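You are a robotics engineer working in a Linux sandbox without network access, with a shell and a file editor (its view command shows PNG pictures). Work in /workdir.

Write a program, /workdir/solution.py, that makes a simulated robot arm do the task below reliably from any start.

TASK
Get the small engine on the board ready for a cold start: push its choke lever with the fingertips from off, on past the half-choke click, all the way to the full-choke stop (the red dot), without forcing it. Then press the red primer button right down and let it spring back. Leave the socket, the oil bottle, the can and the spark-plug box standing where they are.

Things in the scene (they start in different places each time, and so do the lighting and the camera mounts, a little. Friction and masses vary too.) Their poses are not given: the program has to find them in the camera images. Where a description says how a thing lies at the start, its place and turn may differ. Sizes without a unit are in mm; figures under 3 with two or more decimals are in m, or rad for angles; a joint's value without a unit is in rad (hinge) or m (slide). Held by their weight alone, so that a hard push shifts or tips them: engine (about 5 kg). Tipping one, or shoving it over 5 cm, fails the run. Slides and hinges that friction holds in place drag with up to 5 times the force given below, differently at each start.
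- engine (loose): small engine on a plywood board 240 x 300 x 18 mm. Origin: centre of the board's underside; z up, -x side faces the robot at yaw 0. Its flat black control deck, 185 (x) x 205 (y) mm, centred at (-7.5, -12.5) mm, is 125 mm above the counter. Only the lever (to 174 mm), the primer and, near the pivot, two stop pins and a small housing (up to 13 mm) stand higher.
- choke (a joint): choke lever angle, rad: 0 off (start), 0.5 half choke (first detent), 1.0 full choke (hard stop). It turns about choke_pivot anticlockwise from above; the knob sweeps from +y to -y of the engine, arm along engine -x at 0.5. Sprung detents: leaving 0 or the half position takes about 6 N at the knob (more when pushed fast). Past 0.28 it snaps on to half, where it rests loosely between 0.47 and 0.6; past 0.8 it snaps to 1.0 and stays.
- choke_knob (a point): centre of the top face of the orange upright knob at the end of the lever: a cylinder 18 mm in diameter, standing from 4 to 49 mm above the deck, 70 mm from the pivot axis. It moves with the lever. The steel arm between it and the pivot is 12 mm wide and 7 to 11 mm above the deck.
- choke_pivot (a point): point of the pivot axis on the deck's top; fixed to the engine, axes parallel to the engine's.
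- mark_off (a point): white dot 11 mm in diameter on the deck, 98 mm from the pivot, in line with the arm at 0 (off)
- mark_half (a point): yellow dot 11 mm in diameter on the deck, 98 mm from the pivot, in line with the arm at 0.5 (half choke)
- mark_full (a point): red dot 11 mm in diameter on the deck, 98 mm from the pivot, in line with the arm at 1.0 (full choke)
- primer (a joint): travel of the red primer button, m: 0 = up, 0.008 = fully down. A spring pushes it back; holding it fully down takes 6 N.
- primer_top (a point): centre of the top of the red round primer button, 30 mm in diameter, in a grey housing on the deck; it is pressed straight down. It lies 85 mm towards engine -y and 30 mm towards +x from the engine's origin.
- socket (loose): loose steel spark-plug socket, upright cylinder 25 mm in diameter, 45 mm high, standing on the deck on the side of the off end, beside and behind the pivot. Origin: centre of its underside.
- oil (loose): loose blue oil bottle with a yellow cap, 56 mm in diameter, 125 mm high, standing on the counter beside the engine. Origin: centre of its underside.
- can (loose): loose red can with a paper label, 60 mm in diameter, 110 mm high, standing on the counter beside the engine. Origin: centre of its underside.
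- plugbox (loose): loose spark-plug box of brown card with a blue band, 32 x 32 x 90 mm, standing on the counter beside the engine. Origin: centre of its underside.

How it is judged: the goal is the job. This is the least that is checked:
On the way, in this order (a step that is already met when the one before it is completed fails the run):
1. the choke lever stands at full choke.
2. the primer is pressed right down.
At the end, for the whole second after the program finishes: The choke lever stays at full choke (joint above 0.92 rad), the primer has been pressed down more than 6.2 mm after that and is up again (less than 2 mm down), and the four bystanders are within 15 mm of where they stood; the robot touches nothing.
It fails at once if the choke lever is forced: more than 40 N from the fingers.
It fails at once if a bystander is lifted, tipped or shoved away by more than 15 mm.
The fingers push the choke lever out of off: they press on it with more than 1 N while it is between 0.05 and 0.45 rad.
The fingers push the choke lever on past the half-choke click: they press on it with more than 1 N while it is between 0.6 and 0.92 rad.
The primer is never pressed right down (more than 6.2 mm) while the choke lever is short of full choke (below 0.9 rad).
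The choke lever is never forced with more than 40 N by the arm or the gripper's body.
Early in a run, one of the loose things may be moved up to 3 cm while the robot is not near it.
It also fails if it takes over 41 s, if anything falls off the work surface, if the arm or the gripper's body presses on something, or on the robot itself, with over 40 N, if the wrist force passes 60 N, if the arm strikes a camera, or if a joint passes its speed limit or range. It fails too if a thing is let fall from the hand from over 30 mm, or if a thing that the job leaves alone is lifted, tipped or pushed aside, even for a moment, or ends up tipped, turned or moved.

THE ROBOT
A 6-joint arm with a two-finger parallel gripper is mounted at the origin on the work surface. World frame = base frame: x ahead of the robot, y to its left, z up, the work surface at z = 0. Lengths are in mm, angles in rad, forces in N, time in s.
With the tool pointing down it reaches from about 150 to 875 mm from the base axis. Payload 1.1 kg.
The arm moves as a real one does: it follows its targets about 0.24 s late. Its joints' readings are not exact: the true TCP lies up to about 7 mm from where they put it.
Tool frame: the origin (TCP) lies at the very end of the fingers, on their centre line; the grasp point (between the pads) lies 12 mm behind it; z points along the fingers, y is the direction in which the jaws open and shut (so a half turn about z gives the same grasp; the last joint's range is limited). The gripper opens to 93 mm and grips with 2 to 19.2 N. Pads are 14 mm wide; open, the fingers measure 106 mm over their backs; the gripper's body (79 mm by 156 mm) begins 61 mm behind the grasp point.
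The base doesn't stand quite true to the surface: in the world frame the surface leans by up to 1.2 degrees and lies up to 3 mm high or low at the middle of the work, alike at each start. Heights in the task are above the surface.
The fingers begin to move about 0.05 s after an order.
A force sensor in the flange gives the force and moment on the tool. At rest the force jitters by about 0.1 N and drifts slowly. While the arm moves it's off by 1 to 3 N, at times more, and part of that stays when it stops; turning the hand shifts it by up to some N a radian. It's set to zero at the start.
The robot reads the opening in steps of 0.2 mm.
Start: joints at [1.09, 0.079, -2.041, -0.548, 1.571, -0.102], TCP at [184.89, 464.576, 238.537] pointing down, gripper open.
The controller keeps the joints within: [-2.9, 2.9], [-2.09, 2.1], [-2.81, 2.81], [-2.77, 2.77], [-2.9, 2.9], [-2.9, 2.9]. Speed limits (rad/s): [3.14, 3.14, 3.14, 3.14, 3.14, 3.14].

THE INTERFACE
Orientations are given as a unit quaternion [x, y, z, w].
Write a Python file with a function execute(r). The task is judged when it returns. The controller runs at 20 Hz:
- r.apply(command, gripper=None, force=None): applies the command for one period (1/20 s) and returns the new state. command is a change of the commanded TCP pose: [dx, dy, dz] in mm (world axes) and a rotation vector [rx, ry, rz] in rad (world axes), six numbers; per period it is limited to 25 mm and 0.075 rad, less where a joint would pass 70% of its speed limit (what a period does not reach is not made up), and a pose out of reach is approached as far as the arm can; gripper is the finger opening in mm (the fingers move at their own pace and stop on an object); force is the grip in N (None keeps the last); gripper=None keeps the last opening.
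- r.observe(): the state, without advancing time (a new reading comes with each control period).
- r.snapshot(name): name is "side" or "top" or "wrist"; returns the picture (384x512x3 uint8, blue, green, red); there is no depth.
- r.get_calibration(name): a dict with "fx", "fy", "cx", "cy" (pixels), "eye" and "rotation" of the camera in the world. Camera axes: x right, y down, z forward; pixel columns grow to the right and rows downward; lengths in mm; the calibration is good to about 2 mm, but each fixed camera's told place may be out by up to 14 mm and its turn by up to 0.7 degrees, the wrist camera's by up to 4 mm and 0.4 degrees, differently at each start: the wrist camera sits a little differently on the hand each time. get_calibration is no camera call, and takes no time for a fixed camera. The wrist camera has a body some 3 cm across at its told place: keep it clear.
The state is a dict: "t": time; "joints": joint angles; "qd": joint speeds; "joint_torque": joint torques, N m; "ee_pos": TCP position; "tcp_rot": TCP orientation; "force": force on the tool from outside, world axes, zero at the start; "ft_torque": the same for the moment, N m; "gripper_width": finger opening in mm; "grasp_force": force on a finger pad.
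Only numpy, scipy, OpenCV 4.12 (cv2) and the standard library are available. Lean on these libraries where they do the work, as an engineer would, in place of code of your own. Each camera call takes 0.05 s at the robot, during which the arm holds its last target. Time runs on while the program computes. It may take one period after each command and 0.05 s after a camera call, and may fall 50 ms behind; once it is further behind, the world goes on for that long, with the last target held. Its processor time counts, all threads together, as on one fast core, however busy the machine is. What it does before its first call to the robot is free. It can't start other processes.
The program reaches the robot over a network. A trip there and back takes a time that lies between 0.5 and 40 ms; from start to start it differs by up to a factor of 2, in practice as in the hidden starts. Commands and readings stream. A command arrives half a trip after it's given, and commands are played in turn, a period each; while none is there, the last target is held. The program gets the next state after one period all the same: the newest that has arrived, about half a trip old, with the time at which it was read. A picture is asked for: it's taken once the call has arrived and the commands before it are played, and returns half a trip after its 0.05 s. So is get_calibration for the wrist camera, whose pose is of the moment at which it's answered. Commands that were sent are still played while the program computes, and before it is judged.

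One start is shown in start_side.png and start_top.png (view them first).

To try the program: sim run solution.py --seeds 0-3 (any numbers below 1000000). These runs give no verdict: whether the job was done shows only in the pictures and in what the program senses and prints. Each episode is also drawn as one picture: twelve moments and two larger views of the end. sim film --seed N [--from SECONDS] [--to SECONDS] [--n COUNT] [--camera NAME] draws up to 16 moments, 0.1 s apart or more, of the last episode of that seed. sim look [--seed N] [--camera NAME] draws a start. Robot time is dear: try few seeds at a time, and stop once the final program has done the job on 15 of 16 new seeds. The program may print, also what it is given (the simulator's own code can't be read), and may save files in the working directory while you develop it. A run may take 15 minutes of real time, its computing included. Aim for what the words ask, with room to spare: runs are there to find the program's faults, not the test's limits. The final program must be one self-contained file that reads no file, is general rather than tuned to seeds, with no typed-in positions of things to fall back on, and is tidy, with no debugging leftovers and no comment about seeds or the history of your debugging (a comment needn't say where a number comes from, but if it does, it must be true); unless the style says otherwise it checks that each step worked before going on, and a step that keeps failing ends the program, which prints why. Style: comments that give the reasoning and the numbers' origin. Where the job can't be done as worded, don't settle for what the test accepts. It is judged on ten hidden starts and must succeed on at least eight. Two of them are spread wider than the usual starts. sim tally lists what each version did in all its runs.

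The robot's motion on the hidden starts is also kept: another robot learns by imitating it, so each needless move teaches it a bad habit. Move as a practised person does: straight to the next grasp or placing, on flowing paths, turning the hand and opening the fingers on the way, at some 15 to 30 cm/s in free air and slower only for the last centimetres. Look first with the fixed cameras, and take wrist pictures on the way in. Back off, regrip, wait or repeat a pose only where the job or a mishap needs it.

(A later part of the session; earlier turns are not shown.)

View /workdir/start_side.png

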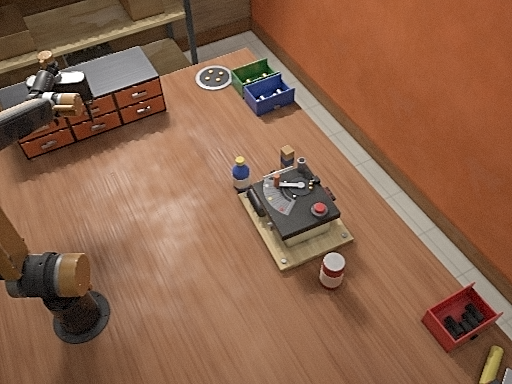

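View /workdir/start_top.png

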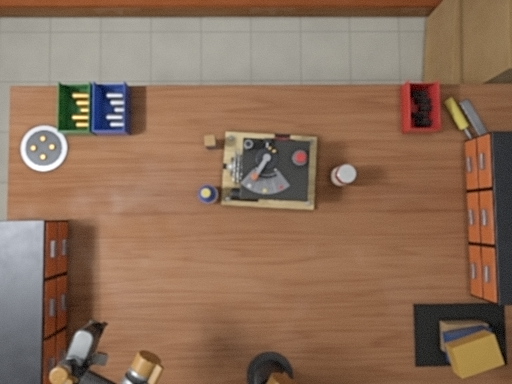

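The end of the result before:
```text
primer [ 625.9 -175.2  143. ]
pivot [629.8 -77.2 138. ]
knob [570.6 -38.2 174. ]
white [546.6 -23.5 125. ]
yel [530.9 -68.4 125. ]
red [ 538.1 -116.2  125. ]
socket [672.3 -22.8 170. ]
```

```bash
cd /workdir; cat > dev/p1.py <<'E'
import numpy as np, cv2, pickle, time
from scipy.spatial.transform import Rotation as R
def execute(r):
    s=r.observe(); P=[s['ee_pos'].copy(),R.from_quat(s['tcp_rot'])]
    log=[];pics=[]
    def go(p,yaw,T,g=None,snap=()):
        Rt=R.from_euler('z',yaw)*R.from_euler('x',np.pi)
        p0,R0=P; w=(Rt*R0.inv()).as_rotvec(); n=int(T*20); a0=0
        for i in range(1,n+1):
            u=i/n;a=u**3*(10-15*u+6*u*u)
            s=r.apply(np.r_[(np.array(p)-p0)*(a-a0),w*(a-a0)],gripper=g);a0=a
            log.append((s,p0+(np.array(p)-p0)*a))
            if i in snap: shot()
        P[:]=[np.array(p,float),Rt]
    def hold(n):
        for i in range(n): log.append((r.apply(np.zeros(6)),P[0]))
    def shot(names=('wrist',)):
        for n in names:
            s0=r.observe();im=r.snapshot(n);s1=r.observe();c=r.get_calibration(n);s2=r.observe()
            pics.append((n,im,c,s0,s1,s2)); print(n,s0['t'],s1['t'],s2['t'])
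    shot(('wrist','top','side'))
    go([570,-10,260],0,3,0,snap=(40,48,54));hold(10);shot(('wrist','top','side'))
    go([570,-10,200],0.4,1);hold(10);shot(('wrist','side'))
    go([580,-100,200],-0.4,1.5);hold(10);shot()
    go([625,-175,190],0,1.2);hold(10);shot()
    go([560,-80,230],np.pi/2,2.2);hold(10);shot(('wrist','side'))
    pickle.dump((log,pics),open('/workdir/dev/survey.pkl','wb'))
E
sim run dev/p1.py --seeds 0; cat > dev/a.py <<'E'
import numpy as np,pickle,cv2
from scipy.spatial.transform import Rotation as R
np.set_printoptions(precision=2,suppress=True,linewidth=160)
log,pics=pickle.load(open('dev/survey.pkl','rb'))
W=[]
for n,im,c,s0,s1,s2 in pics:
    if n=='wrist':
        Rt=R.from_quat(s2['tcp_rot']);print(s2['ee_pos'],Rt.inv().apply(c['eye']-s2['ee_pos']),np.degrees((Rt.inv()*R.from_quat(c['rotation'])).as_euler('xyz')))
    W.append(im)
for s,p in log[::3]: print(round(s['t'],3),p,s['ee_pos'],s['force'],s['gripper_width'],s['joints'][5].round(2))
W=W[3:]
print(len(W))
cv2.imwrite('dev/m.png',np.vstack([np.hstack(W[i*3:i*3+3]) for i in range(4)]))
E
python3 dev/a.py
```

View /workdir/dev/m.png

```text
seed 0: ran (13.82 s)
  peaks (forces smoothed over 0.04 s; joint_speed as a share of its limit): {'wrist_N': 0.9, 'joint_speed': 0.39}
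  printed:
    wrist 0.0 0.0583 0.075
    top 0.075 0.1417 0.1417
    side 0.1417 0.2 0.2
    wrist 2.2 2.2667 2.2833
    wrist 2.6833 2.75 2.7667
    wrist 3.0667 3.1333 3.15
    wrist 3.95 4.0083 4.025
    top 4.025 4.0917 4.0917
    side 4.0917 4.1583 4.1583
    wrist 5.6583 5.725 5.7417
    side 5.7417 5.8083 5.8083
    wrist 7.8083 7.8667 7.8833
    wrist 9.5833 9.65 9.6667
    wrist 12.3667 12.4333 12.45
    side 12.45 12.5167 12.5167
seed 0 drawn, picture: /workdir/pics/film_2_0.png
1 run
[184.58 464.   237.84] [  79.73   17.63 -142.29] [-17.8   -0.08  90.04]
[455.59 133.52 255.31] [  79.72   17.62 -142.29] [-17.8   -0.08  90.05]
[526.87  43.41 259.43] [  79.72   17.63 -142.29] [-17.8   -0.08  90.05]
[558.21   5.52 260.41] [  79.73   17.62 -142.29] [-17.8   -0.08  90.05]
[570.28  -9.34 260.83] [  79.73   17.63 -142.29] [-17.8   -0.08  90.05]
[570.39  -9.43 201.03] [  79.73   17.62 -142.29] [-17.8   -0.08  90.05]
[580.29 -99.28 200.78] [  79.72   17.62 -142.29] [-17.8   -0.08  90.05]
[ 625.29 -174.29  190.88] [  79.73   17.62 -142.3 ] [-17.8   -0.08  90.04]
[560.34 -79.47 230.77] [  79.73   17.63 -142.29] [-17.8   -0.08  90.05]
0.25 [184.6  463.98 237.73] [184.58 464.   237.87] [-0.11 -0.25  0.03] 93.16000000000001 -0.1
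0.4 [185.61 462.73 237.79] [184.58 464.   237.87] [0.12 0.11 0.09] 65.62 -0.1
0.55 [189.68 457.73 238.03] [184.92 463.86 238.37] [-0.24 -0.09 -0.42] 21.930000000000003 -0.1
0.7 [198.26 447.17 238.52] [187.64 460.96 238.79] [-0.89  0.38 -0.12] 1.02 -0.1
0.85 [212.14 430.1  239.32] [193.93 453.38 239.04] [-0.09 -0.11  0.19] 0.51 -0.1
1.0 [231.55 406.23 240.44] [205.01 440.23 239.79] [ 0.01  0.69 -0.71] 0.51 -0.1
1.15 [256.2  375.92 241.87] [221.37 420.77 240.9 ] [ 0.54  0.43 -0.21] 0.51 -0.1
1.3 [285.4  340.   243.56] [242.92 394.84 242.24] [-0.67  0.12 -0.27] 0.51 -0.11
1.45 [318.17 299.7  245.45] [269.41 362.96 243.86] [ 0.65 -0.89 -0.17] 0.51 -0.11
1.6 [353.27 256.54 247.48] [300.   326.07 245.71] [ 1.29  0.99 -0.01] 0.51 -0.13
1.75 [389.32 212.2  249.56] [333.54 285.43 247.72] [ 1.77  0.47 -0.64] 0.51 -0.15
1.9 [424.9  168.45 251.62] [367.76 242.03 249.44] [ 2.7  -1.14 -0.02] 0.51 -0.16
2.05 [458.59 127.01 253.56] [403.19 198.59 252.1 ] [ 3.92 -1.28  0.08] 0.51 -0.17
2.2 [489.11  89.48 255.33] [437.49 156.09 254.2 ] [ 1.57 -2.    0.04] 0.51 -0.18
2.433 [515.37  57.19 256.84] [479.48 102.24 256.24] [ 3.35 -2.08 -0.78] 0.51 -0.17
2.583 [536.57  31.11 258.07] [500.59  76.08 257.97] [ 3.3  -2.38  0.1 ] 0.51 -0.16
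2.817 [552.3   11.76 258.98] [532.91  35.76 259.67] [ 4.21 -3.38 -0.03] 0.51 -0.14
2.967 [562.59  -0.89 259.57] [545.25  20.65 259.94] [ 3.79 -2.79  0.51] 0.51 -0.13
3.2 [568.04  -7.59 259.89] [560.89   2.22 260.4 ] [ 3.51 -4.03 -0.05] 0.51 -0.12
3.35 [569.86  -9.83 259.99] [565.72  -3.8  260.48] [ 3.48 -3.98  0.23] 0.51 -0.11
3.5 [570. -10. 260.] [568.61  -7.27 260.75] [ 3.66 -3.12 -0.15] 0.51 -0.11
3.65 [570. -10. 260.] [569.78  -8.71 260.79] [ 3.41 -3.44 -0.3 ] 0.51 -0.11
3.8 [570. -10. 260.] [570.14  -9.15 260.85] [ 3.56 -3.52 -0.37] 0.51 -0.11
3.95 [570. -10. 260.] [570.25  -9.3  260.85] [ 3.55 -3.45 -0.32] 0.51 -0.11
4.308 [570.  -10.  258.4] [570.3   -9.41 260.81] [ 3.63 -3.48 -0.55] 0.51 -0.11
4.458 [570.   -10.   250.22] [570.59  -9.44 260.48] [ 3.75 -3.41 -0.17] 0.51 -0.11
4.608 [570.   -10.   235.59] [570.99  -9.48 256.06] [ 3.58 -3.21  0.46] 0.51 -0.15
4.758 [570.   -10.   219.05] [570.94  -9.48 245.15] [ 3.67 -3.76  0.22] 0.51 -0.22
4.908 [570.   -10.   206.21] [570.92  -9.48 230.39] [ 4.28 -3.04  0.21] 0.51 -0.31
5.058 [570.   -10.   200.51] [570.77  -9.47 216.  ] [ 3.51 -2.93 -0.45] 0.51 -0.41
5.208 [570. -10. 200.] [570.59  -9.46 206.34] [ 3.21 -2.69 -0.23] 0.51 -0.47
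5.358 [570. -10. 200.] [570.53  -9.45 202.51] [ 3.07 -1.76  0.41] 0.51 -0.49
5.508 [570. -10. 200.] [570.49  -9.44 201.53] [ 3.08 -2.12  0.33] 0.51 -0.5
5.658 [570. -10. 200.] [570.42  -9.44 201.15] [ 3.42 -1.98  0.1 ] 0.51 -0.51
5.958 [570.09 -10.77 200.  ] [570.34  -9.43 200.88] [ 3.03 -1.8  -0.13] 0.51 -0.51
6.108 [570.58 -15.21 200.  ] [570.33  -9.78 200.79] [ 3.19 -1.84  0.24] 0.51 -0.5
6.258 [571.63 -24.68 200.  ] [570.25 -12.35 200.36] [ 2.8  -2.03  0.05] 0.51 -0.48
6.408 [573.17 -38.57 200.  ] [570.83 -18.94 200.1 ] [ 3.16 -1.93 -0.1 ] 0.51 -0.44
6.558 [575. -55. 200.] [572.18 -29.91 200.18] [ 2.3  -3.39 -0.39] 0.51 -0.36
6.708 [576.83 -71.43 200.  ] [573.84 -44.31 200.17] [ 4.49 -2.89  0.48] 0.51 -0.25
6.858 [578.37 -85.32 200.  ] [575.64 -60.2  200.16] [ 4.08 -3.92  0.74] 0.51 -0.14
7.008 [579.42 -94.79 200.  ] [577.27 -75.23 200.12] [ 3.84 -4.85  0.3 ] 0.51 -0.03
7.158 [579.91 -99.23 200.  ] [578.53 -87.17 200.09] [ 4.28 -4.27  1.11] 0.51 0.05
7.308 [ 580. -100.  200.] [579.3  -94.7  200.06] [ 4.16 -5.5  -0.18] 0.51 0.11
7.458 [ 580. -100.  200.] [579.87 -97.98 200.38] [ 3.78 -5.35 -0.04] 0.51 0.13
7.608 [ 580. -100.  200.] [580.16 -98.89 200.66] [ 4.12 -5.24 -0.2 ] 0.51 0.14
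7.758 [ 580. -100.  200.] [580.27 -99.17 200.75] [ 4.18 -5.02 -0.28] 0.51 0.14
7.983 [ 580.23 -100.38  199.95] [580.3  -99.34 200.79] [ 4.3  -5.29 -0.4 ] 0.51 0.14
8.133 [ 582.9  -104.84  199.35] [580.46 -99.6  200.8 ] [ 4.19 -5.27 -0.47] 0.51 0.14
8.283 [ 589.44 -115.74  197.9 ] [ 582.01 -102.05  200.6 ] [ 3.73 -5.14 -0.09] 0.51 0.12
8.433 [ 599.   -131.67  195.78] [ 586.48 -109.4   199.68] [ 3.1  -5.63  0.14] 0.51 0.08
8.583 [ 609.4  -149.    193.47] [ 594.06 -121.97  198.03] [ 3.78 -4.61 -0.73] 0.51 -0.01
8.733 [ 618.15 -163.58  191.52] [ 603.52 -137.8   195.85] [ 4.8  -4.25  0.5 ] 0.51 -0.11
8.883 [ 623.4  -172.34  190.35] [ 612.71 -153.43  193.59] [ 3.61 -4.13 -0.54] 0.51 -0.21
9.033 [ 624.97 -174.95  190.01] [ 619.62 -165.38  191.77] [ 3.81 -4.65  0.97] 0.51 -0.29
9.183 [ 625. -175.  190.] [ 623.34 -171.71  190.82] [ 3.76 -3.88  0.25] 0.51 -0.33
9.333 [ 625. -175.  190.] [ 624.73 -173.63  190.83] [ 3.91 -3.44  0.06] 0.51 -0.34
9.483 [ 625. -175.  190.] [ 625.17 -174.1   190.93] [ 3.87 -3.58 -0.03] 0.51 -0.35
9.717 [ 624.99 -174.99  190.  ] [ 625.3  -174.32  190.87] [ 3.6  -3.71 -0.09] 0.51 -0.35
9.867 [ 624.58 -174.38  190.26] [ 625.3  -174.37  190.84] [ 3.65 -3.76 -0.29] 0.51 -0.35
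10.017 [ 622.97 -172.03  191.25] [ 625.3  -174.37  190.84] [ 3.25 -3.71  0.02] 0.51 -0.36
10.167 [ 619.73 -167.3   193.24] [ 624.26 -173.81  190.66] [ 3.62 -3.15 -0.14] 0.51 -0.38
10.317 [ 614.79 -160.07  196.28] [ 621.71 -170.29  192.22] [ 3.81 -4.15 -0.1 ] 0.51 -0.43
10.467 [ 608.31 -150.61  200.27] [ 617.81 -164.56  194.62] [ 4.52 -2.6  -0.16] 0.51 -0.52
10.617 [ 600.71 -139.5   204.95] [ 612.4  -156.56  198.02] [ 3.82 -3.27 -0.09] 0.51 -0.64
10.767 [ 592.5 -127.5  210. ] [ 605.82 -146.64  202.4 ] [ 2.31 -2.39  0.32] 0.51 -0.79
10.917 [ 584.29 -115.5   215.05] [ 598.23 -135.36  207.28] [ 3.25 -1.74 -0.45] 0.51 -0.97
11.067 [ 576.69 -104.39  219.73] [ 590.22 -123.52  212.35] [ 2.08 -0.59 -0.78] 0.51 -1.15
11.217 [570.21 -94.93 223.72] [ 582.41 -111.99  217.27] [-0.26  0.42 -1.53] 0.51 -1.32
11.367 [565.27 -87.7  226.76] [ 575.35 -101.62  221.71] [-0.46 -0.51 -0.05] 0.51 -1.48
11.517 [562.03 -82.97 228.75] [569.51 -93.08 225.35] [-0.87 -0.15 -0.62] 0.51 -1.61
11.667 [560.42 -80.62 229.74] [565.21 -86.81 228.02] [-1.41 -0.58  0.16] 0.51 -1.7
11.817 [560.01 -80.01 230.  ] [562.53 -82.91 229.66] [-1.67 -0.33 -0.33] 0.51 -1.76
11.967 [560. -80. 230.] [561.11 -80.82 230.38] [-1.5   0.06 -0.44] 0.51 -1.79
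12.117 [560. -80. 230.] [560.57 -79.93 230.63] [-1.42 -0.11 -0.27] 0.51 -1.8
12.267 [560. -80. 230.] [560.4  -79.61 230.72] [-1.93 -0.42 -0.29] 0.51 -1.8
12
```

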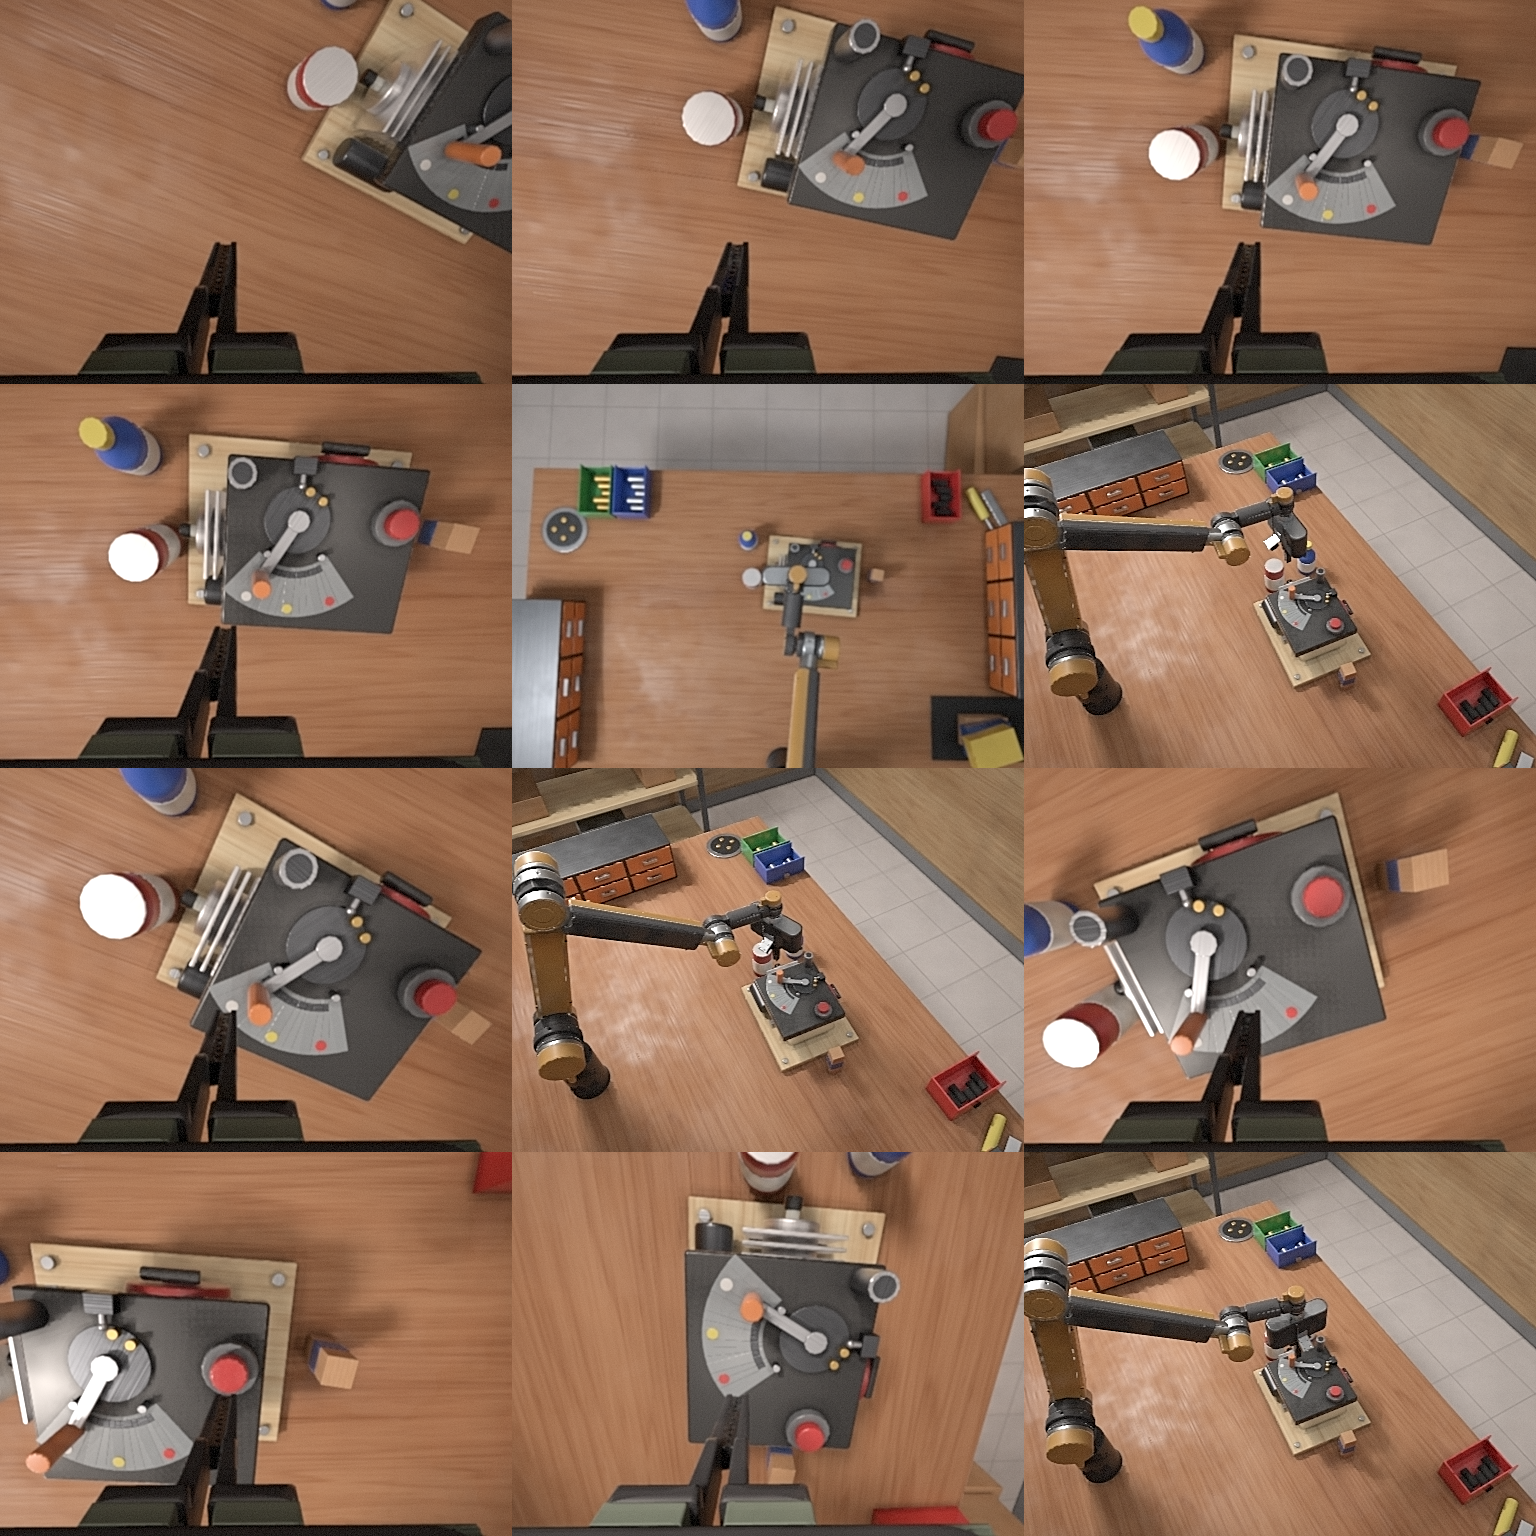

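```bash
cd /workdir; cat > dev/b.py <<'E'
import numpy as np,pickle,cv2
from scipy.spatial.transform import Rotation as R
from scipy.optimize import least_squares
np.set_printoptions(precision=2,suppress=True,linewidth=160)
log,pics=pickle.load(open('dev/survey.pkl','rb'))
W=[p for p in pics if p[0]=='wrist'][4:]
g=[dict(w=(246,596-384),y=(286,609-384),r=(330,601-384),p=(401,524-384),c=(298,521-384),k=(261,590-384)),
dict(w=(232,1006-768),y=(271,1037-768),r=(321,1045-768),p=(437,997-768),c=(329,948-768),k=(260,1014-768)),
dict(r=(1292-1024,1012-768),p=(1322-1024,896-768),c=(1204-1024,943-768),k=(1181-1024,1045-768)),
dict(y=(119,1462-1152),r=(169,1453-1152),p=(230,1376-1152),c=(104,1368-1152),k=(37,1462-1152)),
dict(w=(726-512,1284-1152),y=(712-512,1333-1152),r=(724-512,1378-1152),p=(809-512,1437-1152),c=(815-512,1342-1152),k=(751-512,1306-1152))]
T=[]
for (n,im,c,*_),G in zip(W,g):
    lab=cv2.cvtColor(im,cv2.COLOR_BGR2LAB).astype(float)
    for k in 'wyrp':
        if k not in G: continue
        u,v=G[k];rad=28 if k=='p' else 9
        P=lab[v-rad:v+rad+1,u-rad:u+rad+1];ch={'w':0,'y':2,'r':1,'p':1}[k];P=P[...,ch]
        m=P>(P[rad-1:rad+2,rad-1:rad+2].mean()+np.median(np.r_[P[0],P[-1],P[:,0],P[:,-1]]))/2
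        _,l,st,ce=cv2.connectedComponentsWithStats(m.astype('uint8'));G[k]=ce[l[rad,rad]]+[u-rad,v-rad]
def proj(c,X):
    q=R.from_quat(c['rotation']).inv().apply(X-c['eye']);return q[:2]/q[2]*[c['fx'],c['fy']]+[c['cx'],c['cy']]
X={}
for k in 'wyrpck':
    f=lambda x:np.concatenate([proj(w[2],x)-G[k] for w,G in zip(W,g) if k in G])
    s=least_squares(f,[600,-80,130.]);X[k]=s.x;print(k,s.x,s.fun)
print(np.linalg.norm(X['w']-X['r']),2*98*np.sin(.5),[np.linalg.norm((X[k]-X['c'])[:2]) for k in 'wyrk'])
ex=X['r']-X['w'];yaw=np.arctan2(ex[1],ex[0])+np.pi/2;print(yaw)
for k in X: print(k,R.from_euler('z',-yaw).apply(X[k]-X['c']))
c=W[0][2];s=W[0][5]
for o in ([0,0,0],[5,0,0],[7,0,0],[5,5,0],[5,-5,0],[7,0,-30]):print(o,proj(c,s['ee_pos']+R.from_quat(s['tcp_rot']).apply(o)))
up=lambda a,k:cv2.resize(a,None,fx=k,fy=k,interpolation=cv2.INTER_CUBIC)
gm=lambda a:(255*(a/255)**.6).astype('uint8')
w0=[p for p in pics if p[0]=='wrist']
cv2.imwrite('dev/m.png',np.vstack([np.hstack([up(gm(w0[1][1][225:345,170:270]),6),up(gm(w0[0][1][225:345,80:180]),6),up(gm(w0[0][1][225:345,280:380]),6)]),np.hstack([up(W[1][1][80:300,190:490],3),up(W[3][1][120:340,0:300],3)])]))
E
python3 dev/b.py
```

View /workdir/dev/m.png

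```text
w [543.35 -19.36 136.04] [ 0.95 -0.99  0.39  0.96 -0.08 -1.44]
y [526.2  -65.49 130.87] [ 1.42 -0.88  0.6   0.27 -0.75 -0.54 -1.33 -1.04]
r [ 534.39 -112.36  129.79] [ 1.43 -0.79  0.48  0.42  0.37 -0.6  -1.14 -0.29 -1.43 -1.31]
p [ 620.18 -171.48  143.1 ] [ 1.5  -0.84  0.22  0.29  0.3  -0.31 -1.28 -0.55 -1.99 -1.09]
c [622.52 -72.27 137.29] [ 1.62 -0.68  0.04  0.35 -0.39 -0.36 -0.52 -0.28 -1.38 -0.98]
k [565.48 -34.48 175.83] [ 0.84 -1.64 -1.39  0.28 -0.69 -0.75 -0.76 -0.67 -2.15  1.75]
93.637549862263 93.96740556642379 [np.float64(95.22478475751261), np.float64(96.56321306179835), np.float64(96.81841764048902), np.float64(68.42957863738575)]
-0.09601943951519298
w [-83.88  45.08  -1.25]
y [-96.53  -2.48  -6.42]
r [-83.88 -48.35  -7.51]
p [  7.18 -98.98   5.81]
c [0. 0. 0.]
k [-60.4   32.15  38.53]
[0, 0, 0] [224.32 246.  ]
[5, 0, 0] [224.03 238.53]
[7, 0, 0] [223.91 235.5 ]
[5, 5, 0] [232.43 238.53]
[5, -5, 0] [215.64 238.53]
[7, 0, -30] [217.35 263.98]
```

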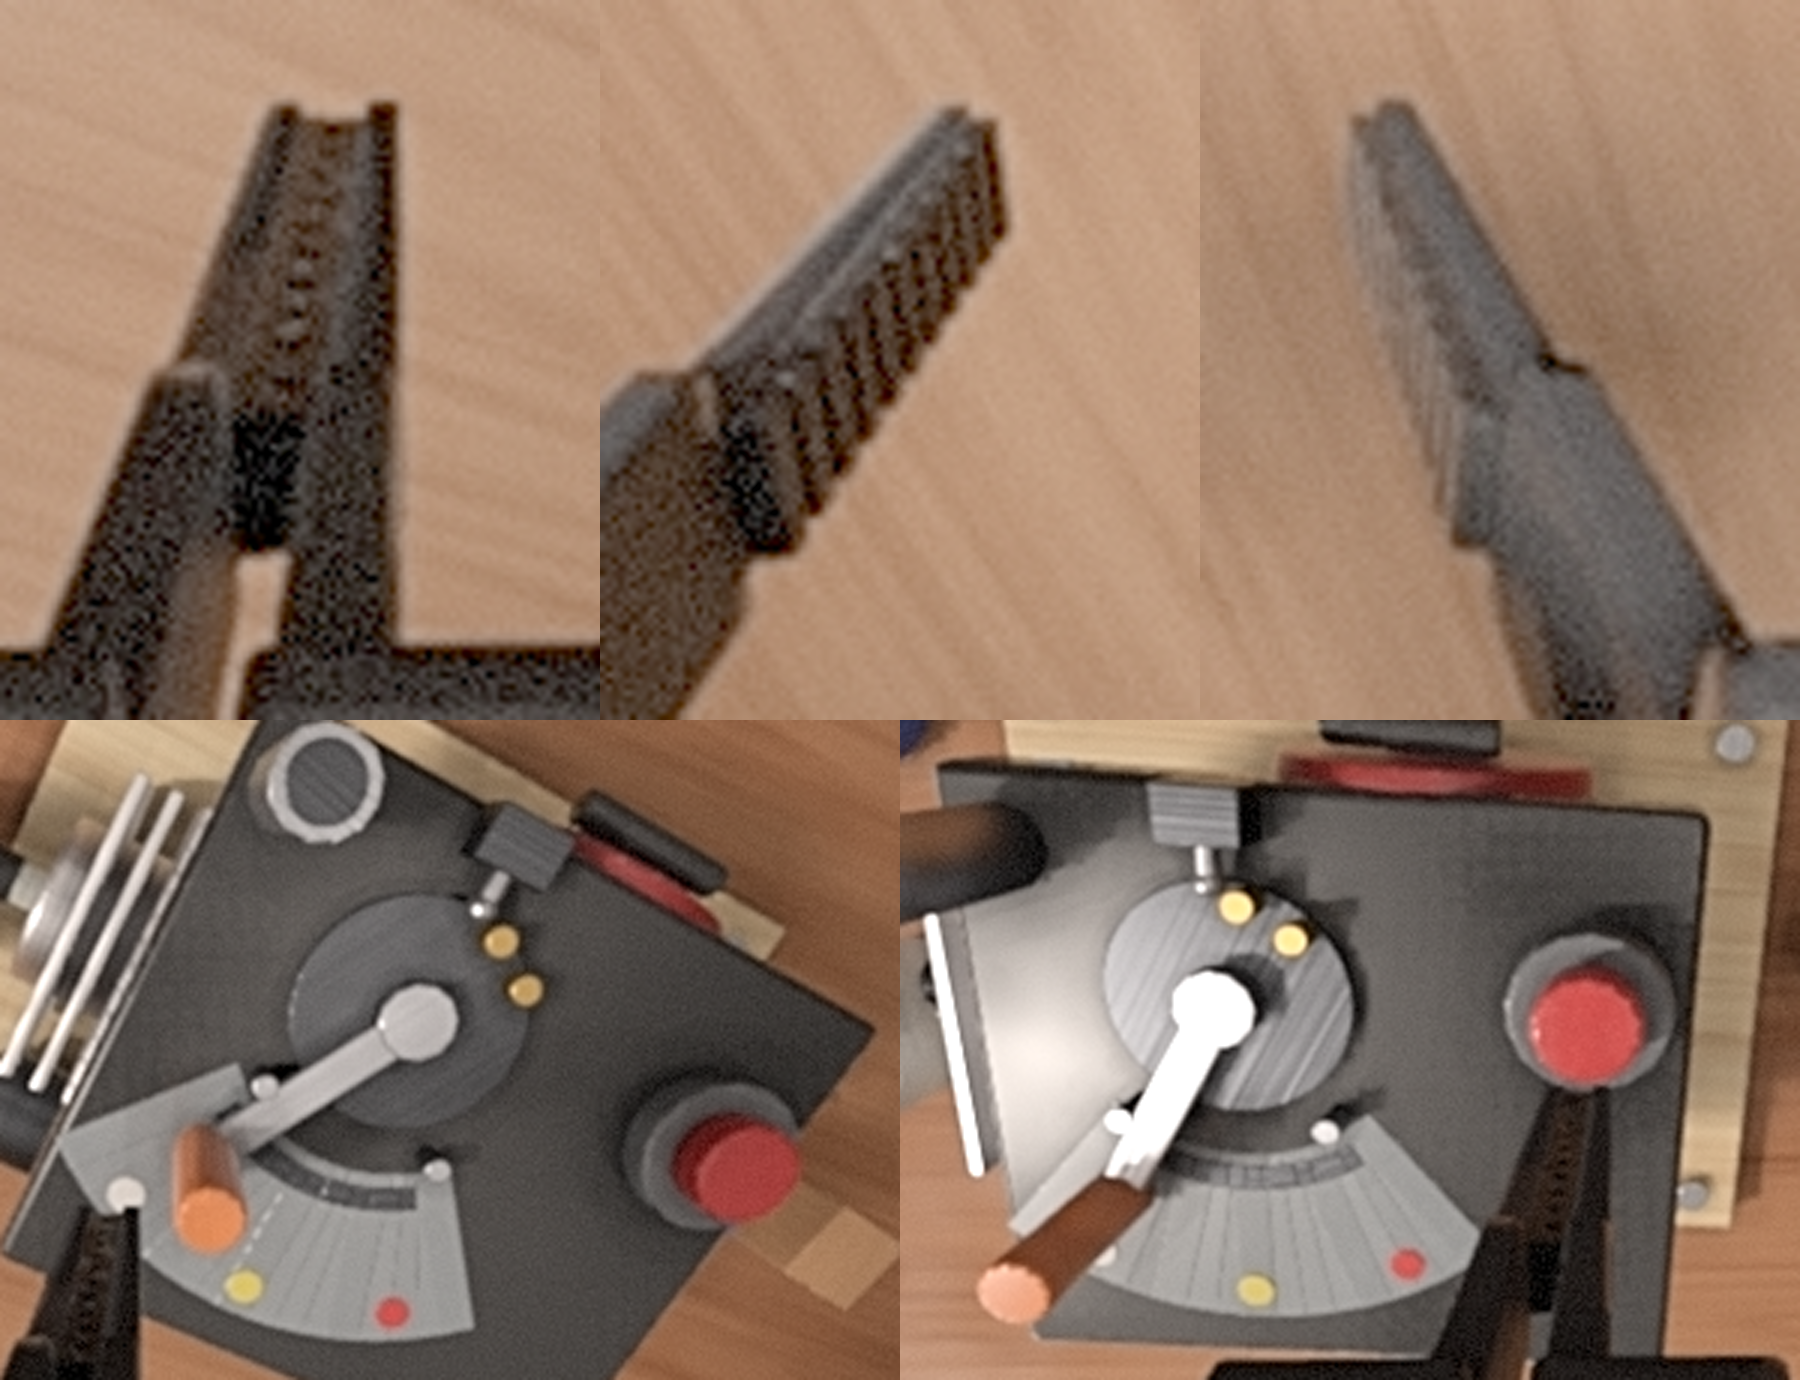

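```bash
cd /workdir; cat >> dev/b.py <<'E'
print('---- bundle')
def model(q):
    M={k:np.array([-98*np.cos(a),-98*np.sin(a),0.5]) for k,a in zip('wyr',(-.5,0,.5))}
    M['k']=np.array([-70*np.cos(.5),70*np.sin(.5),49]);M['p']=q[:3];M['c']=np.array([0,0,q[3]]);return M
def f(x,useK):
    M=model(x[12:16]);E=R.from_rotvec(x[3:6]);out=[]
    for w,G in zip(W,g):
        s=w[5];Rt=R.from_quat(s['tcp_rot']);c=dict(w[2]);c['eye']=c['eye']+Rt.apply(x[6:9]);c['rotation']=(R.from_quat(c['rotation'])*R.from_rotvec(x[9:12])).as_quat()
        for k in G:
            uv=proj(c,x[:3]+E.apply(M[k]));d=uv-[c['cx'],c['cy']];uv=uv+useK*d*x[16]*(d@d)/c['fx']**2
            out.append((uv-G[k])*(.5 if k in'kc' else 1))
    return np.r_[np.concatenate(out),x[6:9]/10,x[9:12]/.02]
for K in(0,1):
    s=least_squares(f,np.r_[622,-72,127,0,0,-.1,np.zeros(6),5,-100,18,12,0],args=(K,),x_scale='jac');print(s.x[:3],np.degrees(s.x[3:6]),s.x[6:9],np.degrees(s.x[9:12]),s.x[12:16],s.x[16]*100,'\n',s.fun.std(),s.fun)
    c=dict(W[0][2]);st=W[0][5];Rt=R.from_quat(st['tcp_rot']);c['eye']=c['eye']+Rt.apply(s.x[6:9]);c['rotation']=(R.from_quat(c['rotation'])*R.from_rotvec(s.x[9:12])).as_quat()
    for o in ([0,0,0],[5,0,0],[7,0,0]):print(o,proj(c,st['ee_pos']+Rt.apply(o)))
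E
python3 dev/b.py | sed -n '/bundle/,$p'
```

```text
---- bundle
[623.88 -71.23 122.49] [-0.32  1.82 -3.98] [ 0.73 -2.82  0.01] [0.46 0.55 0.14] [   4.5  -100.27   18.4    11.77] 0.0 
 0.2947959536421059 [ 0.35 -0.11 -0.06  0.02  0.15  0.01 -0.06 -0.02  0.04  0.1  -0.   -0.42  0.16 -0.13 -0.13 -0.14  0.11  0.16 -0.1  -0.14 -0.29 -0.08 -0.45 -0.11  0.4  -0.09
 -0.01  0.48 -0.38  0.25 -0.29  0.13  0.32 -0.11  0.07  0.16 -0.02 -0.46  0.03 -0.12 -0.26  0.18 -0.14 -0.43 -0.1  -0.44 -0.12 -0.12 -0.01  0.62  0.15 -0.14
  0.27  1.35  0.07 -0.28  0.    0.4   0.48  0.12]
[0, 0, 0] [226.57 249.44]
[5, 0, 0] [226.32 241.96]
[7, 0, 0] [226.22 238.93]
[623.9  -71.23 122.67] [-0.3   1.79 -3.99] [ 0.67 -2.85  0.01] [0.47 0.55 0.14] [   4.5  -100.26   18.4    11.69] -0.1853614636361127 
 0.2941696376823215 [ 0.33 -0.11 -0.06  0.03  0.15  0.01 -0.08 -0.02  0.04  0.08  0.   -0.41  0.15 -0.12 -0.12 -0.13  0.13  0.16 -0.14 -0.15 -0.27 -0.1  -0.44 -0.09  0.39 -0.07
  0.02  0.44 -0.4   0.23 -0.3   0.16  0.33 -0.14  0.05  0.16 -0.04 -0.43  0.03 -0.13 -0.19  0.15 -0.14 -0.46 -0.11 -0.45 -0.13 -0.1   0.    0.66  0.16 -0.14
  0.27  1.35  0.07 -0.28  0.    0.41  0.48  0.12]
[0, 0, 0] [226.58 249.38]
[5, 0, 0] [226.33 241.89]
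[7, 0, 0] [226.23 238.86]
```

```bash
cd /workdir; cat > dev/vision.py <<'E'
from collections import namedtuple

import cv2
import numpy as np
from scipy.optimize import least_squares
from scipy.spatial.transform import Rotation

# ---------------------------------------------------------------- the engine
# Units are mm, rad, N and s. The "deck frame" has its origin at the choke pivot
# on the deck's top and the engine's axes; its pose is (x, y, z, yaw) in the world.
DECK_HEIGHT = 125.0
LEVER_RADIUS, KNOB_RADIUS, KNOB_TOP = 70.0, 9.0, 49.0
DOT_RADIUS, DOT_SIZE = 98.0, 11.0
# Not in the task's text: triangulated from wrist pictures. The height is that of
# the middle of the red patch a camera sees, which takes in the button's side.
PRIMER_SEEN = np.array([5.0, -100.0, 18.5])


class Failure(Exception):
    """A step did not work and the job cannot go on."""


def on_arc(lever, radius, height):
    """Deck-frame point in line with the lever's arm (which lies along -x at 0.5)."""
    return np.array([-radius * np.cos(lever - 0.5), -radius * np.sin(lever - 0.5), height])


def to_world(deck, point):
    return deck[:3] + Rotation.from_euler("z", deck[3]).apply(point)


# -------------------------------------------------------------------- vision
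# A landmark is a round patch that stands out from what is around it along one
# direction of Lab colour space. `contrast` is about half of what it shows in a
# wrist picture, and `sigma` (pixels) how far its measured centre is trusted.
Landmark = namedtuple("Landmark", "point size colour contrast sigma")


def landmarks(lever):
    return {
        "primer": Landmark(PRIMER_SEEN, 30.0, (0, 1, 0), 22.0, 0.6),
        "knob": Landmark(on_arc(lever, LEVER_RADIUS, KNOB_TOP), 18.0, (0, 0.6, 0.8), 16.0, 2.0),
        "white": Landmark(on_arc(0.0, DOT_RADIUS, 0.5), DOT_SIZE, (1, 0, 0), 20.0, 0.6),
        "yellow": Landmark(on_arc(0.5, DOT_RADIUS, 0.5), DOT_SIZE, (0, 0, 1), 16.0, 0.4),
        "red": Landmark(on_arc(1.0, DOT_RADIUS, 0.5), DOT_SIZE, (0, 1, 0), 16.0, 0.4),
    }


class View:
    """A picture with the pinhole camera that took it."""

    def __init__(self, picture, lens, eye, rotation):
        self.lab = cv2.cvtColor(picture, cv2.COLOR_BGR2LAB).astype(np.float32)
        self.eye = eye
        k = np.array([[lens["fx"], 0, lens["cx"]], [0, lens["fy"], lens["cy"]], [0, 0, 1]])
        self.matrix = k @ rotation.as_matrix().T

    def project(self, points):
        q = (points - self.eye) @ self.matrix.T
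        return q[..., :2] / q[..., 2:]

    def response(self, mark, corner, shape, cell):
        """How much each cell of a level grid looks like the landmark's centre (1 = clearly).

        The picture is resampled on that grid (rows along y, columns along x, from the
        world point `corner`), where the patch is a disc of known size. Taking the disc
        less the ring around it cancels the lighting's tint and the deck's glare.
        """
        grid_to_pixel = self.matrix @ np.column_stack([[cell, 0, 0], [0, cell, 0], corner - self.eye])
        channel = cv2.transform(self.lab, np.float32([mark.colour]))
        plane = cv2.warpPerspective(channel, grid_to_pixel, (shape[1], shape[0]), borderMode=cv2.BORDER_REPLICATE,
                                    flags=cv2.INTER_LINEAR | cv2.WARP_INVERSE_MAP)
        radius = mark.size / 2 / cell
        outer = radius + 5.0 / cell
        n = int(np.ceil(outer))
        distance = np.hypot(*np.mgrid[-n:n + 1, -n:n + 1])
        disc = np.clip(radius + 0.5 - distance, 0, 1)
        ring = np.clip(outer + 0.5 - distance, 0, 1) - disc
        return cv2.filter2D(plane, -1, disc / disc.sum() - ring / ring.sum()) / mark.contrast


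def search_deck(view, marks, guess, reach, turn, cell):
    """Try every deck pose within `reach` and `turn` of the guess; return the best and its score.

    Each landmark adds at most 1, so no single bright thing can outvote the pattern.
    """
    span, pad = int(reach / cell), int(125 / cell)  # all landmarks lie within 125 of the pivot
    n, half = 2 * span + 1, (span + pad) * cell
    maps = [np.tanh(np.maximum(view.response(m, guess[:3] + [-half, -half, m.point[2]], (n + 2 * pad,) * 2, cell), 0))
            for m in marks.values()]
    points = np.array([m.point for m in marks.values()])
    best_score, best = -1.0, None
    for yaw in guess[3] + np.arange(-turn, turn + 1e-6, 0.04):
        shifts = pad + np.rint(Rotation.from_euler("z", yaw).apply(points)[:, :2] / cell).astype(int)
        total = sum(m[j:j + n, i:i + n] for m, (i, j) in zip(maps, shifts))
        _, score, _, (i, j) = cv2.minMaxLoc(total)
        if score > best_score:
            best_score = score
            best = np.array([guess[0] + (i - span) * cell, guess[1] + (j - span) * cell, guess[2], yaw])
    return best, best_score


def measure(view, mark, expected):
    """Pixel of the landmark's centre if it shows within 8 mm of the expected world point."""
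    window, half = 8, 8 + int(mark.size / 2) + 6
    response = view.response(mark, expected - [half, half, 0], (2 * half + 1,) * 2, 1.0)
    near = response[half - window:half + window + 1, half - window:half + window + 1]
    _, peak, _, (i, j) = cv2.minMaxLoc(near)
    if peak < 0.8 or not (0 < i < 2 * window and 0 < j < 2 * window):
        return None
    crest = cv2.moments(np.maximum(near - 0.75 * peak, 0))
    pixel = view.project(expected + [crest["m10"] / crest["m00"] - window, crest["m01"] / crest["m00"] - window, 0])
    margin = mark.size * 0.8  # a patch cut by the picture's edge has a false centre
    inside = np.all(pixel > margin) and np.all(pixel < np.array(view.lab.shape[1::-1]) - margin)
    return pixel if inside else None


def behind_knob(view, point, knob_top):
    """Whether the knob hides any of the dot at `point`."""
    sight = point + np.linspace(0, 1, 8)[:, None] * (view.eye - point) * KNOB_TOP / (view.eye[2] - point[2])
    return np.linalg.norm((sight - knob_top)[:, :2], axis=1).min() < KNOB_RADIUS + DOT_SIZE / 2


def fit_deck(view, marks, guess):
    """Refine the deck's pose on the landmarks' centres; None if too few of them agree."""
    knob = to_world(guess, marks["knob"].point)
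    seen = {}
    for name, mark in marks.items():
        expected = to_world(guess, mark.point)
        if mark.size == DOT_SIZE and behind_knob(view, expected, knob):
            continue
        pixel = measure(view, mark, expected)
        if pixel is not None:
            seen[name] = pixel
    if len(seen) < 3:
        return None
    points = np.array([marks[name].point for name in seen])
    sigmas = np.array([[marks[name].sigma] for name in seen])
    pixels = np.array(list(seen.values()))

    def misfit(x):
        # The counter's lean and the joints' errors tilt the deck by some 0.02 rad and
        # shift its height by some 6 mm: both are left free, with that much pull.
        turned = Rotation.from_euler("zxy", x[3:]).apply(points)
        error = (view.project(x[:3] + turned) - pixels) / sigmas
        return np.r_[error.ravel(), (x[2] - guess[2]) / 6.0, x[4:] / 0.02]

    fit = least_squares(misfit, np.r_[guess, 0, 0], x_scale=[1, 1, 1, 0.01, 0.01, 0.01], method="lm")
    DEBUG(seen, fit)
    return fit.x[:4] if np.abs(fit.fun).max() < 4.0 else None


def lever_angle(view, deck):
    """The lever's angle, from where along its arc the knob's top shows; None if nowhere."""
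    half = 100
    mark = landmarks(0.0)["knob"]
    corner = deck[:3] + [-half, -half, KNOB_TOP]
    response = view.response(mark, corner, (half + 1,) * 2, 2.0)
    angles = np.arange(-0.1, 1.11, 0.02)
    cells = np.rint((to_world(deck, [on_arc(a, LEVER_RADIUS, 0) for a in angles]) - corner)[:, :2] / 2.0).astype(int)
    along = response[cells[:, 1], cells[:, 0]]
    return angles[along.argmax()] if along.max() > 0.8 else None
E
cat > dev/t1.py <<'E'
import pickle,time
def DEBUG(seen,fit): print('   ',list(seen),fit.fun.round(1),fit.x[4:].round(3))
exec(open('dev/vision.py').read())
np.set_printoptions(precision=2,suppress=True,linewidth=160)
cv2.setNumThreads(1)
log,pics=pickle.load(open('dev/survey.pkl','rb'))
c=pics[1][2];M=landmarks(0)
for i,im in enumerate([pics[1][1],cv2.imread('start_top.png')]+[cv2.imread(f'pics/look_{4+2*s}.png') for s in range(24)]):
    t=time.time();v=View(im,c,c['eye'],Rotation.from_quat(c['rotation']));d,sc=search_deck(v,M,np.array([550,0,125,0.]),450,1.6,3.);
    print(i,d,round(sc,2),round(time.time()-t,3),[round(float(v.response(m,to_world(d,m.point)-[30,30,0],(21,21),3.)[9:12,9:12].max()),1) for m in M.values()])
c0=pics[0][2];s=pics[0][5];Rt=Rotation.from_quat(s['tcp_rot'])
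e=Rt.inv().apply(c0['eye']-s['ee_pos'])+[.73,-2.82,0];rr=Rt.inv()*Rotation.from_quat(c0['rotation'])*Rotation.from_rotvec(np.radians([.46,.55,.14]))
for n,im,c,s0,s1,s2 in pics[3:]:
    if n!='wrist':continue
    for s in ((s0,s1,s2) if s0['t']<3.5 else (s1,)):
        t=time.time();Rt=Rotation.from_quat(s['tcp_rot']);v=View(im,c,s['ee_pos']+Rt.apply(e),Rt*rr)
        d,sc=search_deck(v,M,np.array([640,-50,125,0.]),70,.24,2.);f=fit_deck(v,M,d)
        print(s['t'],d,round(sc,2),f,lever_angle(v,d if f is None else f),round(time.time()-t,3),[round(float(v.response(m,to_world(d,m.point)-[30,30,0],(61,61),1.)[26:35,26:35].max()),1) for m in M.values()])
E
python3 dev/t1.py
```

```text
0 [628.   -81.   125.    -0.12] 2.79 0.114 [0.8, 0.7, 1.9, 0.3, 0.3]
1 [694.    24.   125.    -0.04] 2.82 0.024 [0.9, 0.7, 1.7, 0.3, 0.3]
2 [628.   -81.   125.    -0.12] 2.81 0.024 [0.8, 0.7, 1.9, 0.3, 0.3]
3 [628.  150.  125.    0.2] 3.03 0.023 [1.0, 0.8, 1.9, 0.4, 0.4]
4 [532.   36.  125.   -0.2] 2.76 0.022 [0.8, 0.8, 1.7, 0.3, 0.3]
5 [652.   -24.   125.     0.08] 2.72 0.022 [0.8, 0.8, 1.9, 0.3, 0.3]
6 [610.  24. 125.   0.] 2.79 0.022 [0.8, 0.8, 1.9, 0.3, 0.3]
7 [661.   180.   125.    -0.28] 2.88 0.022 [0.8, 0.8, 2.0, 0.3, 0.3]
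8 [631.  -15.  125.   -0.4] 2.61 0.022 [0.7, 0.7, 1.9, 0.3, 0.3]
9 [694.   114.   125.    -0.24] 2.95 0.022 [0.9, 0.8, 1.8, 0.3, 0.4]
10 [535.   162.   125.     0.28] 2.99 0.022 [0.9, 0.8, 2.1, 0.4, 0.3]
11 [616.    57.   125.     0.08] 2.73 0.022 [0.7, 0.8, 1.9, 0.3, 0.3]
12 [ 634.   -135.    125.     -0.52] 2.87 0.022 [0.7, 0.8, 2.1, 0.4, 0.3]
13 [589.   -75.   125.    -0.28] 2.87 0.022 [0.8, 0.8, 1.9, 0.4, 0.3]
14 [658.   75.  125.   -0.6] 2.87 0.023 [0.8, 0.8, 1.8, 0.4, 0.3]
15 [685.  201.  125.   -0.4] 2.66 0.023 [0.8, 0.7, 1.4, 0.3, 0.3]
16 [ 637.   -150.    125.     -0.12] 2.73 0.023 [0.9, 0.8, 1.3, 0.3, 0.3]
17 [652.  150.  125.   -0.4] 2.68 0.023 [0.7, 0.7, 1.6, 0.3, 0.3]
18 [559.  18. 125.   0.] 2.88 0.023 [0.9, 0.8, 1.9, 0.4, 0.3]
19 [ 691.  -102.   125.    -0.4] 2.81 0.023 [0.9, 0.8, 1.5, 0.3, 0.3]
20 [691.  -30.  125.   -0.6] 2.84 0.023 [0.8, 0.7, 2.0, 0.3, 0.3]
21 [631.   123.   125.    -0.44] 2.55 0.023 [0.7, 0.7, 1.7, 0.3, 0.2]
22 [601.    36.   125.     0.04] 2.82 0.024 [0.8, 0.8, 2.0, 0.4, 0.3]
23 [571.   42.  125.   -0.2] 2.69 0.024 [0.8, 0.7, 1.4, 0.3, 0.3]
24 [616.  -75.  125.    0.4] 2.85 0.023 [0.8, 0.8, 1.7, 0.3, 0.3]
25 [703.   -99.   125.    -0.28] 2.63 0.024 [0.7, 0.7, 1.8, 0.3, 0.3]
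    ['knob', 'white', 'yellow', 'red'] [ 0.6  0.6 -0.   0.1 -0.3 -0.2  0.2  0.  -0.4 -0.2  0.3] [-0.    0.01]
2.2 [622.   -62.   125.    -0.04] 3.52 [622.61 -66.91 122.34  -0.06] -0.01999999999999999 0.017 [0.0, 1.5, 2.4, 1.3, 1.3]
    ['knob', 'white', 'yellow', 'red'] [ 0.5  0.6 -0.   0.1 -0.3 -0.3  0.2  0.1 -0.3 -0.2  0.3] [-0.    0.01]
2.2667 [628.   -90.   125.    -0.08] 3.54 [627.01 -93.26 123.07  -0.1 ] -0.01999999999999999 0.016 [0.0, 1.4, 2.4, 1.3, 1.3]
    ['knob', 'white', 'yellow', 'red'] [ 0.5  0.6 -0.   0.1 -0.3 -0.3  0.2  0.1 -0.3 -0.2  0.4] [-0.    0.01]
2.2833 [628.   -96.   125.    -0.08] 3.51 [628.   -99.58 123.23  -0.12] -0.039999999999999994 0.016 [0.0, 1.5, 2.5, 1.3, 1.3]
    ['primer', 'knob', 'white', 'yellow', 'red'] [ 0.2 -0.3  0.2  0.8  0.8 -0.4 -0.6  0.3 -0.2 -0.  -0.3 -0.1  0.6] [-0.    0.01]
2.6833 [622.   -66.   125.    -0.04] 4.3 [621.94 -67.45 123.33  -0.06] -0.01999999999999999 0.016 [0.9, 1.4, 2.4, 1.5, 1.6]
    ['primer', 'knob', 'white', 'yellow', 'red'] [ 0.1 -0.3  0.1  0.8  0.7 -0.4 -0.5  0.3 -0.1 -0.  -0.2 -0.1  0.6] [-0.    0.01]
2.75 [628.   -82.   125.    -0.08] 4.37 [627.54 -82.09 123.77  -0.09] -0.01999999999999999 0.017 [0.9, 1.4, 2.4, 1.5, 1.6]
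    ['primer', 'knob', 'white', 'yellow', 'red'] [ 0.1 -0.3  0.1  0.8  0.7 -0.4 -0.5  0.3 -0.1 -0.  -0.2 -0.1  0.6] [-0.    0.01]
2.7667 [630.   -84.   125.    -0.08] 4.35 [628.84 -85.54 123.87  -0.09] -0.06 0.015 [0.9, 1.4, 2.4, 1.5, 1.6]
    ['primer', 'knob', 'white', 'yellow', 'red'] [ 0.3 -0.4  0.1  1.   0.9 -0.5 -0.3  0.4 -0.5  0.  -0.3  0.   0.6] [0.   0.01]
3.0667 [624.   -70.   125.    -0.08] 4.49 [622.38 -69.46 123.1   -0.06] -0.01999999999999999 0.015 [1.1, 1.8, 2.7, 1.5, 1.6]
    ['primer', 'knob', 'white', 'yellow', 'red'] [ 0.3 -0.4  0.1  1.   0.8 -0.5 -0.3  0.3 -0.5  0.  -0.3  0.   0.6] [0.   0.01]
3.1333 [626.   -76.   125.    -0.08] 4.53 [625.68 -75.7  123.13  -0.08] 1.3877787807814457e-17 0.016 [1.1, 1.8, 2.7, 1.5, 1.6]
    ['primer', 'knob', 'white', 'yellow', 'red'] [ 0.3 -0.4  0.1  1.   0.8 -0.5 -0.3  0.3 -0.5  0.1 -0.3  0.   0.6] [0.   0.01]
3.15 [628.   -76.   125.    -0.08] 4.51 [626.44 -77.11 123.13  -0.08] -0.039999999999999994 0.015 [1.1, 1.8, 2.7, 1.5, 1.6]
    ['primer', 'knob', 'white', 'yellow', 'red'] [ 0.2 -0.3 -0.   1.   0.7 -0.4 -0.3  0.3 -0.3  0.  -0.2  0.1  0.5] [0.   0.01]
4.0083 [624.   -72.   125.    -0.08] 4.57 [623.49 -71.01 123.72  -0.07] -0.01999999999999999 0.016 [1.2, 1.8, 2.7, 1.5, 1.6]
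    ['primer', 'knob', 'white', 'yellow', 'red'] [ 0.6 -0.8 -0.5  1.3  2.4 -0.2 -1.5  0.1 -0.5  0.3 -0.   0.3  0.6] [0.01 0.01]
5.725 [624.   -72.   125.    -0.08] 4.59 [623.84 -70.63 124.95  -0.07] -0.01999999999999999 0.015 [1.0, 1.9, 3.5, 1.8, 1.9]
    ['primer', 'knob', 'red'] [ 0.2  0.6 -1.7  1.7  0.3 -0.9 -0.6 -0.   1.5] [-0.    0.03]
7.8667 [624.   -70.   125.    -0.04] 3.14 [623.65 -71.53 121.12  -0.08] 1.3877787807814457e-17 0.015 [1.6, 0.9, 2.1, 0.0, 2.0]
    ['primer', 'yellow', 'red'] [-0.1 -0.  -0.  -0.1  0.1  0.1  0.2  0.2  0.1] [0.01 0.  ]
9.65 [622.   -70.   125.    -0.04] 3.83 [624.38 -71.45 126.03  -0.07] None 0.015 [1.6, 0.5, 2.4, 1.6, 1.9]
    ['primer', 'knob', 'white', 'yellow', 'red'] [ 0.4  0.6 -0.4  0.3  0.   0.8 -0.3 -0.4  0.2 -0.6 -0.5  0.3  1.3] [0.01 0.03]
12.4333 [624.   -72.   125.    -0.08] 4.56 [623.68 -71.55 121.78  -0.07] -0.01999999999999999 0.015 [1.2, 2.0, 2.7, 1.7, 1.6]
```

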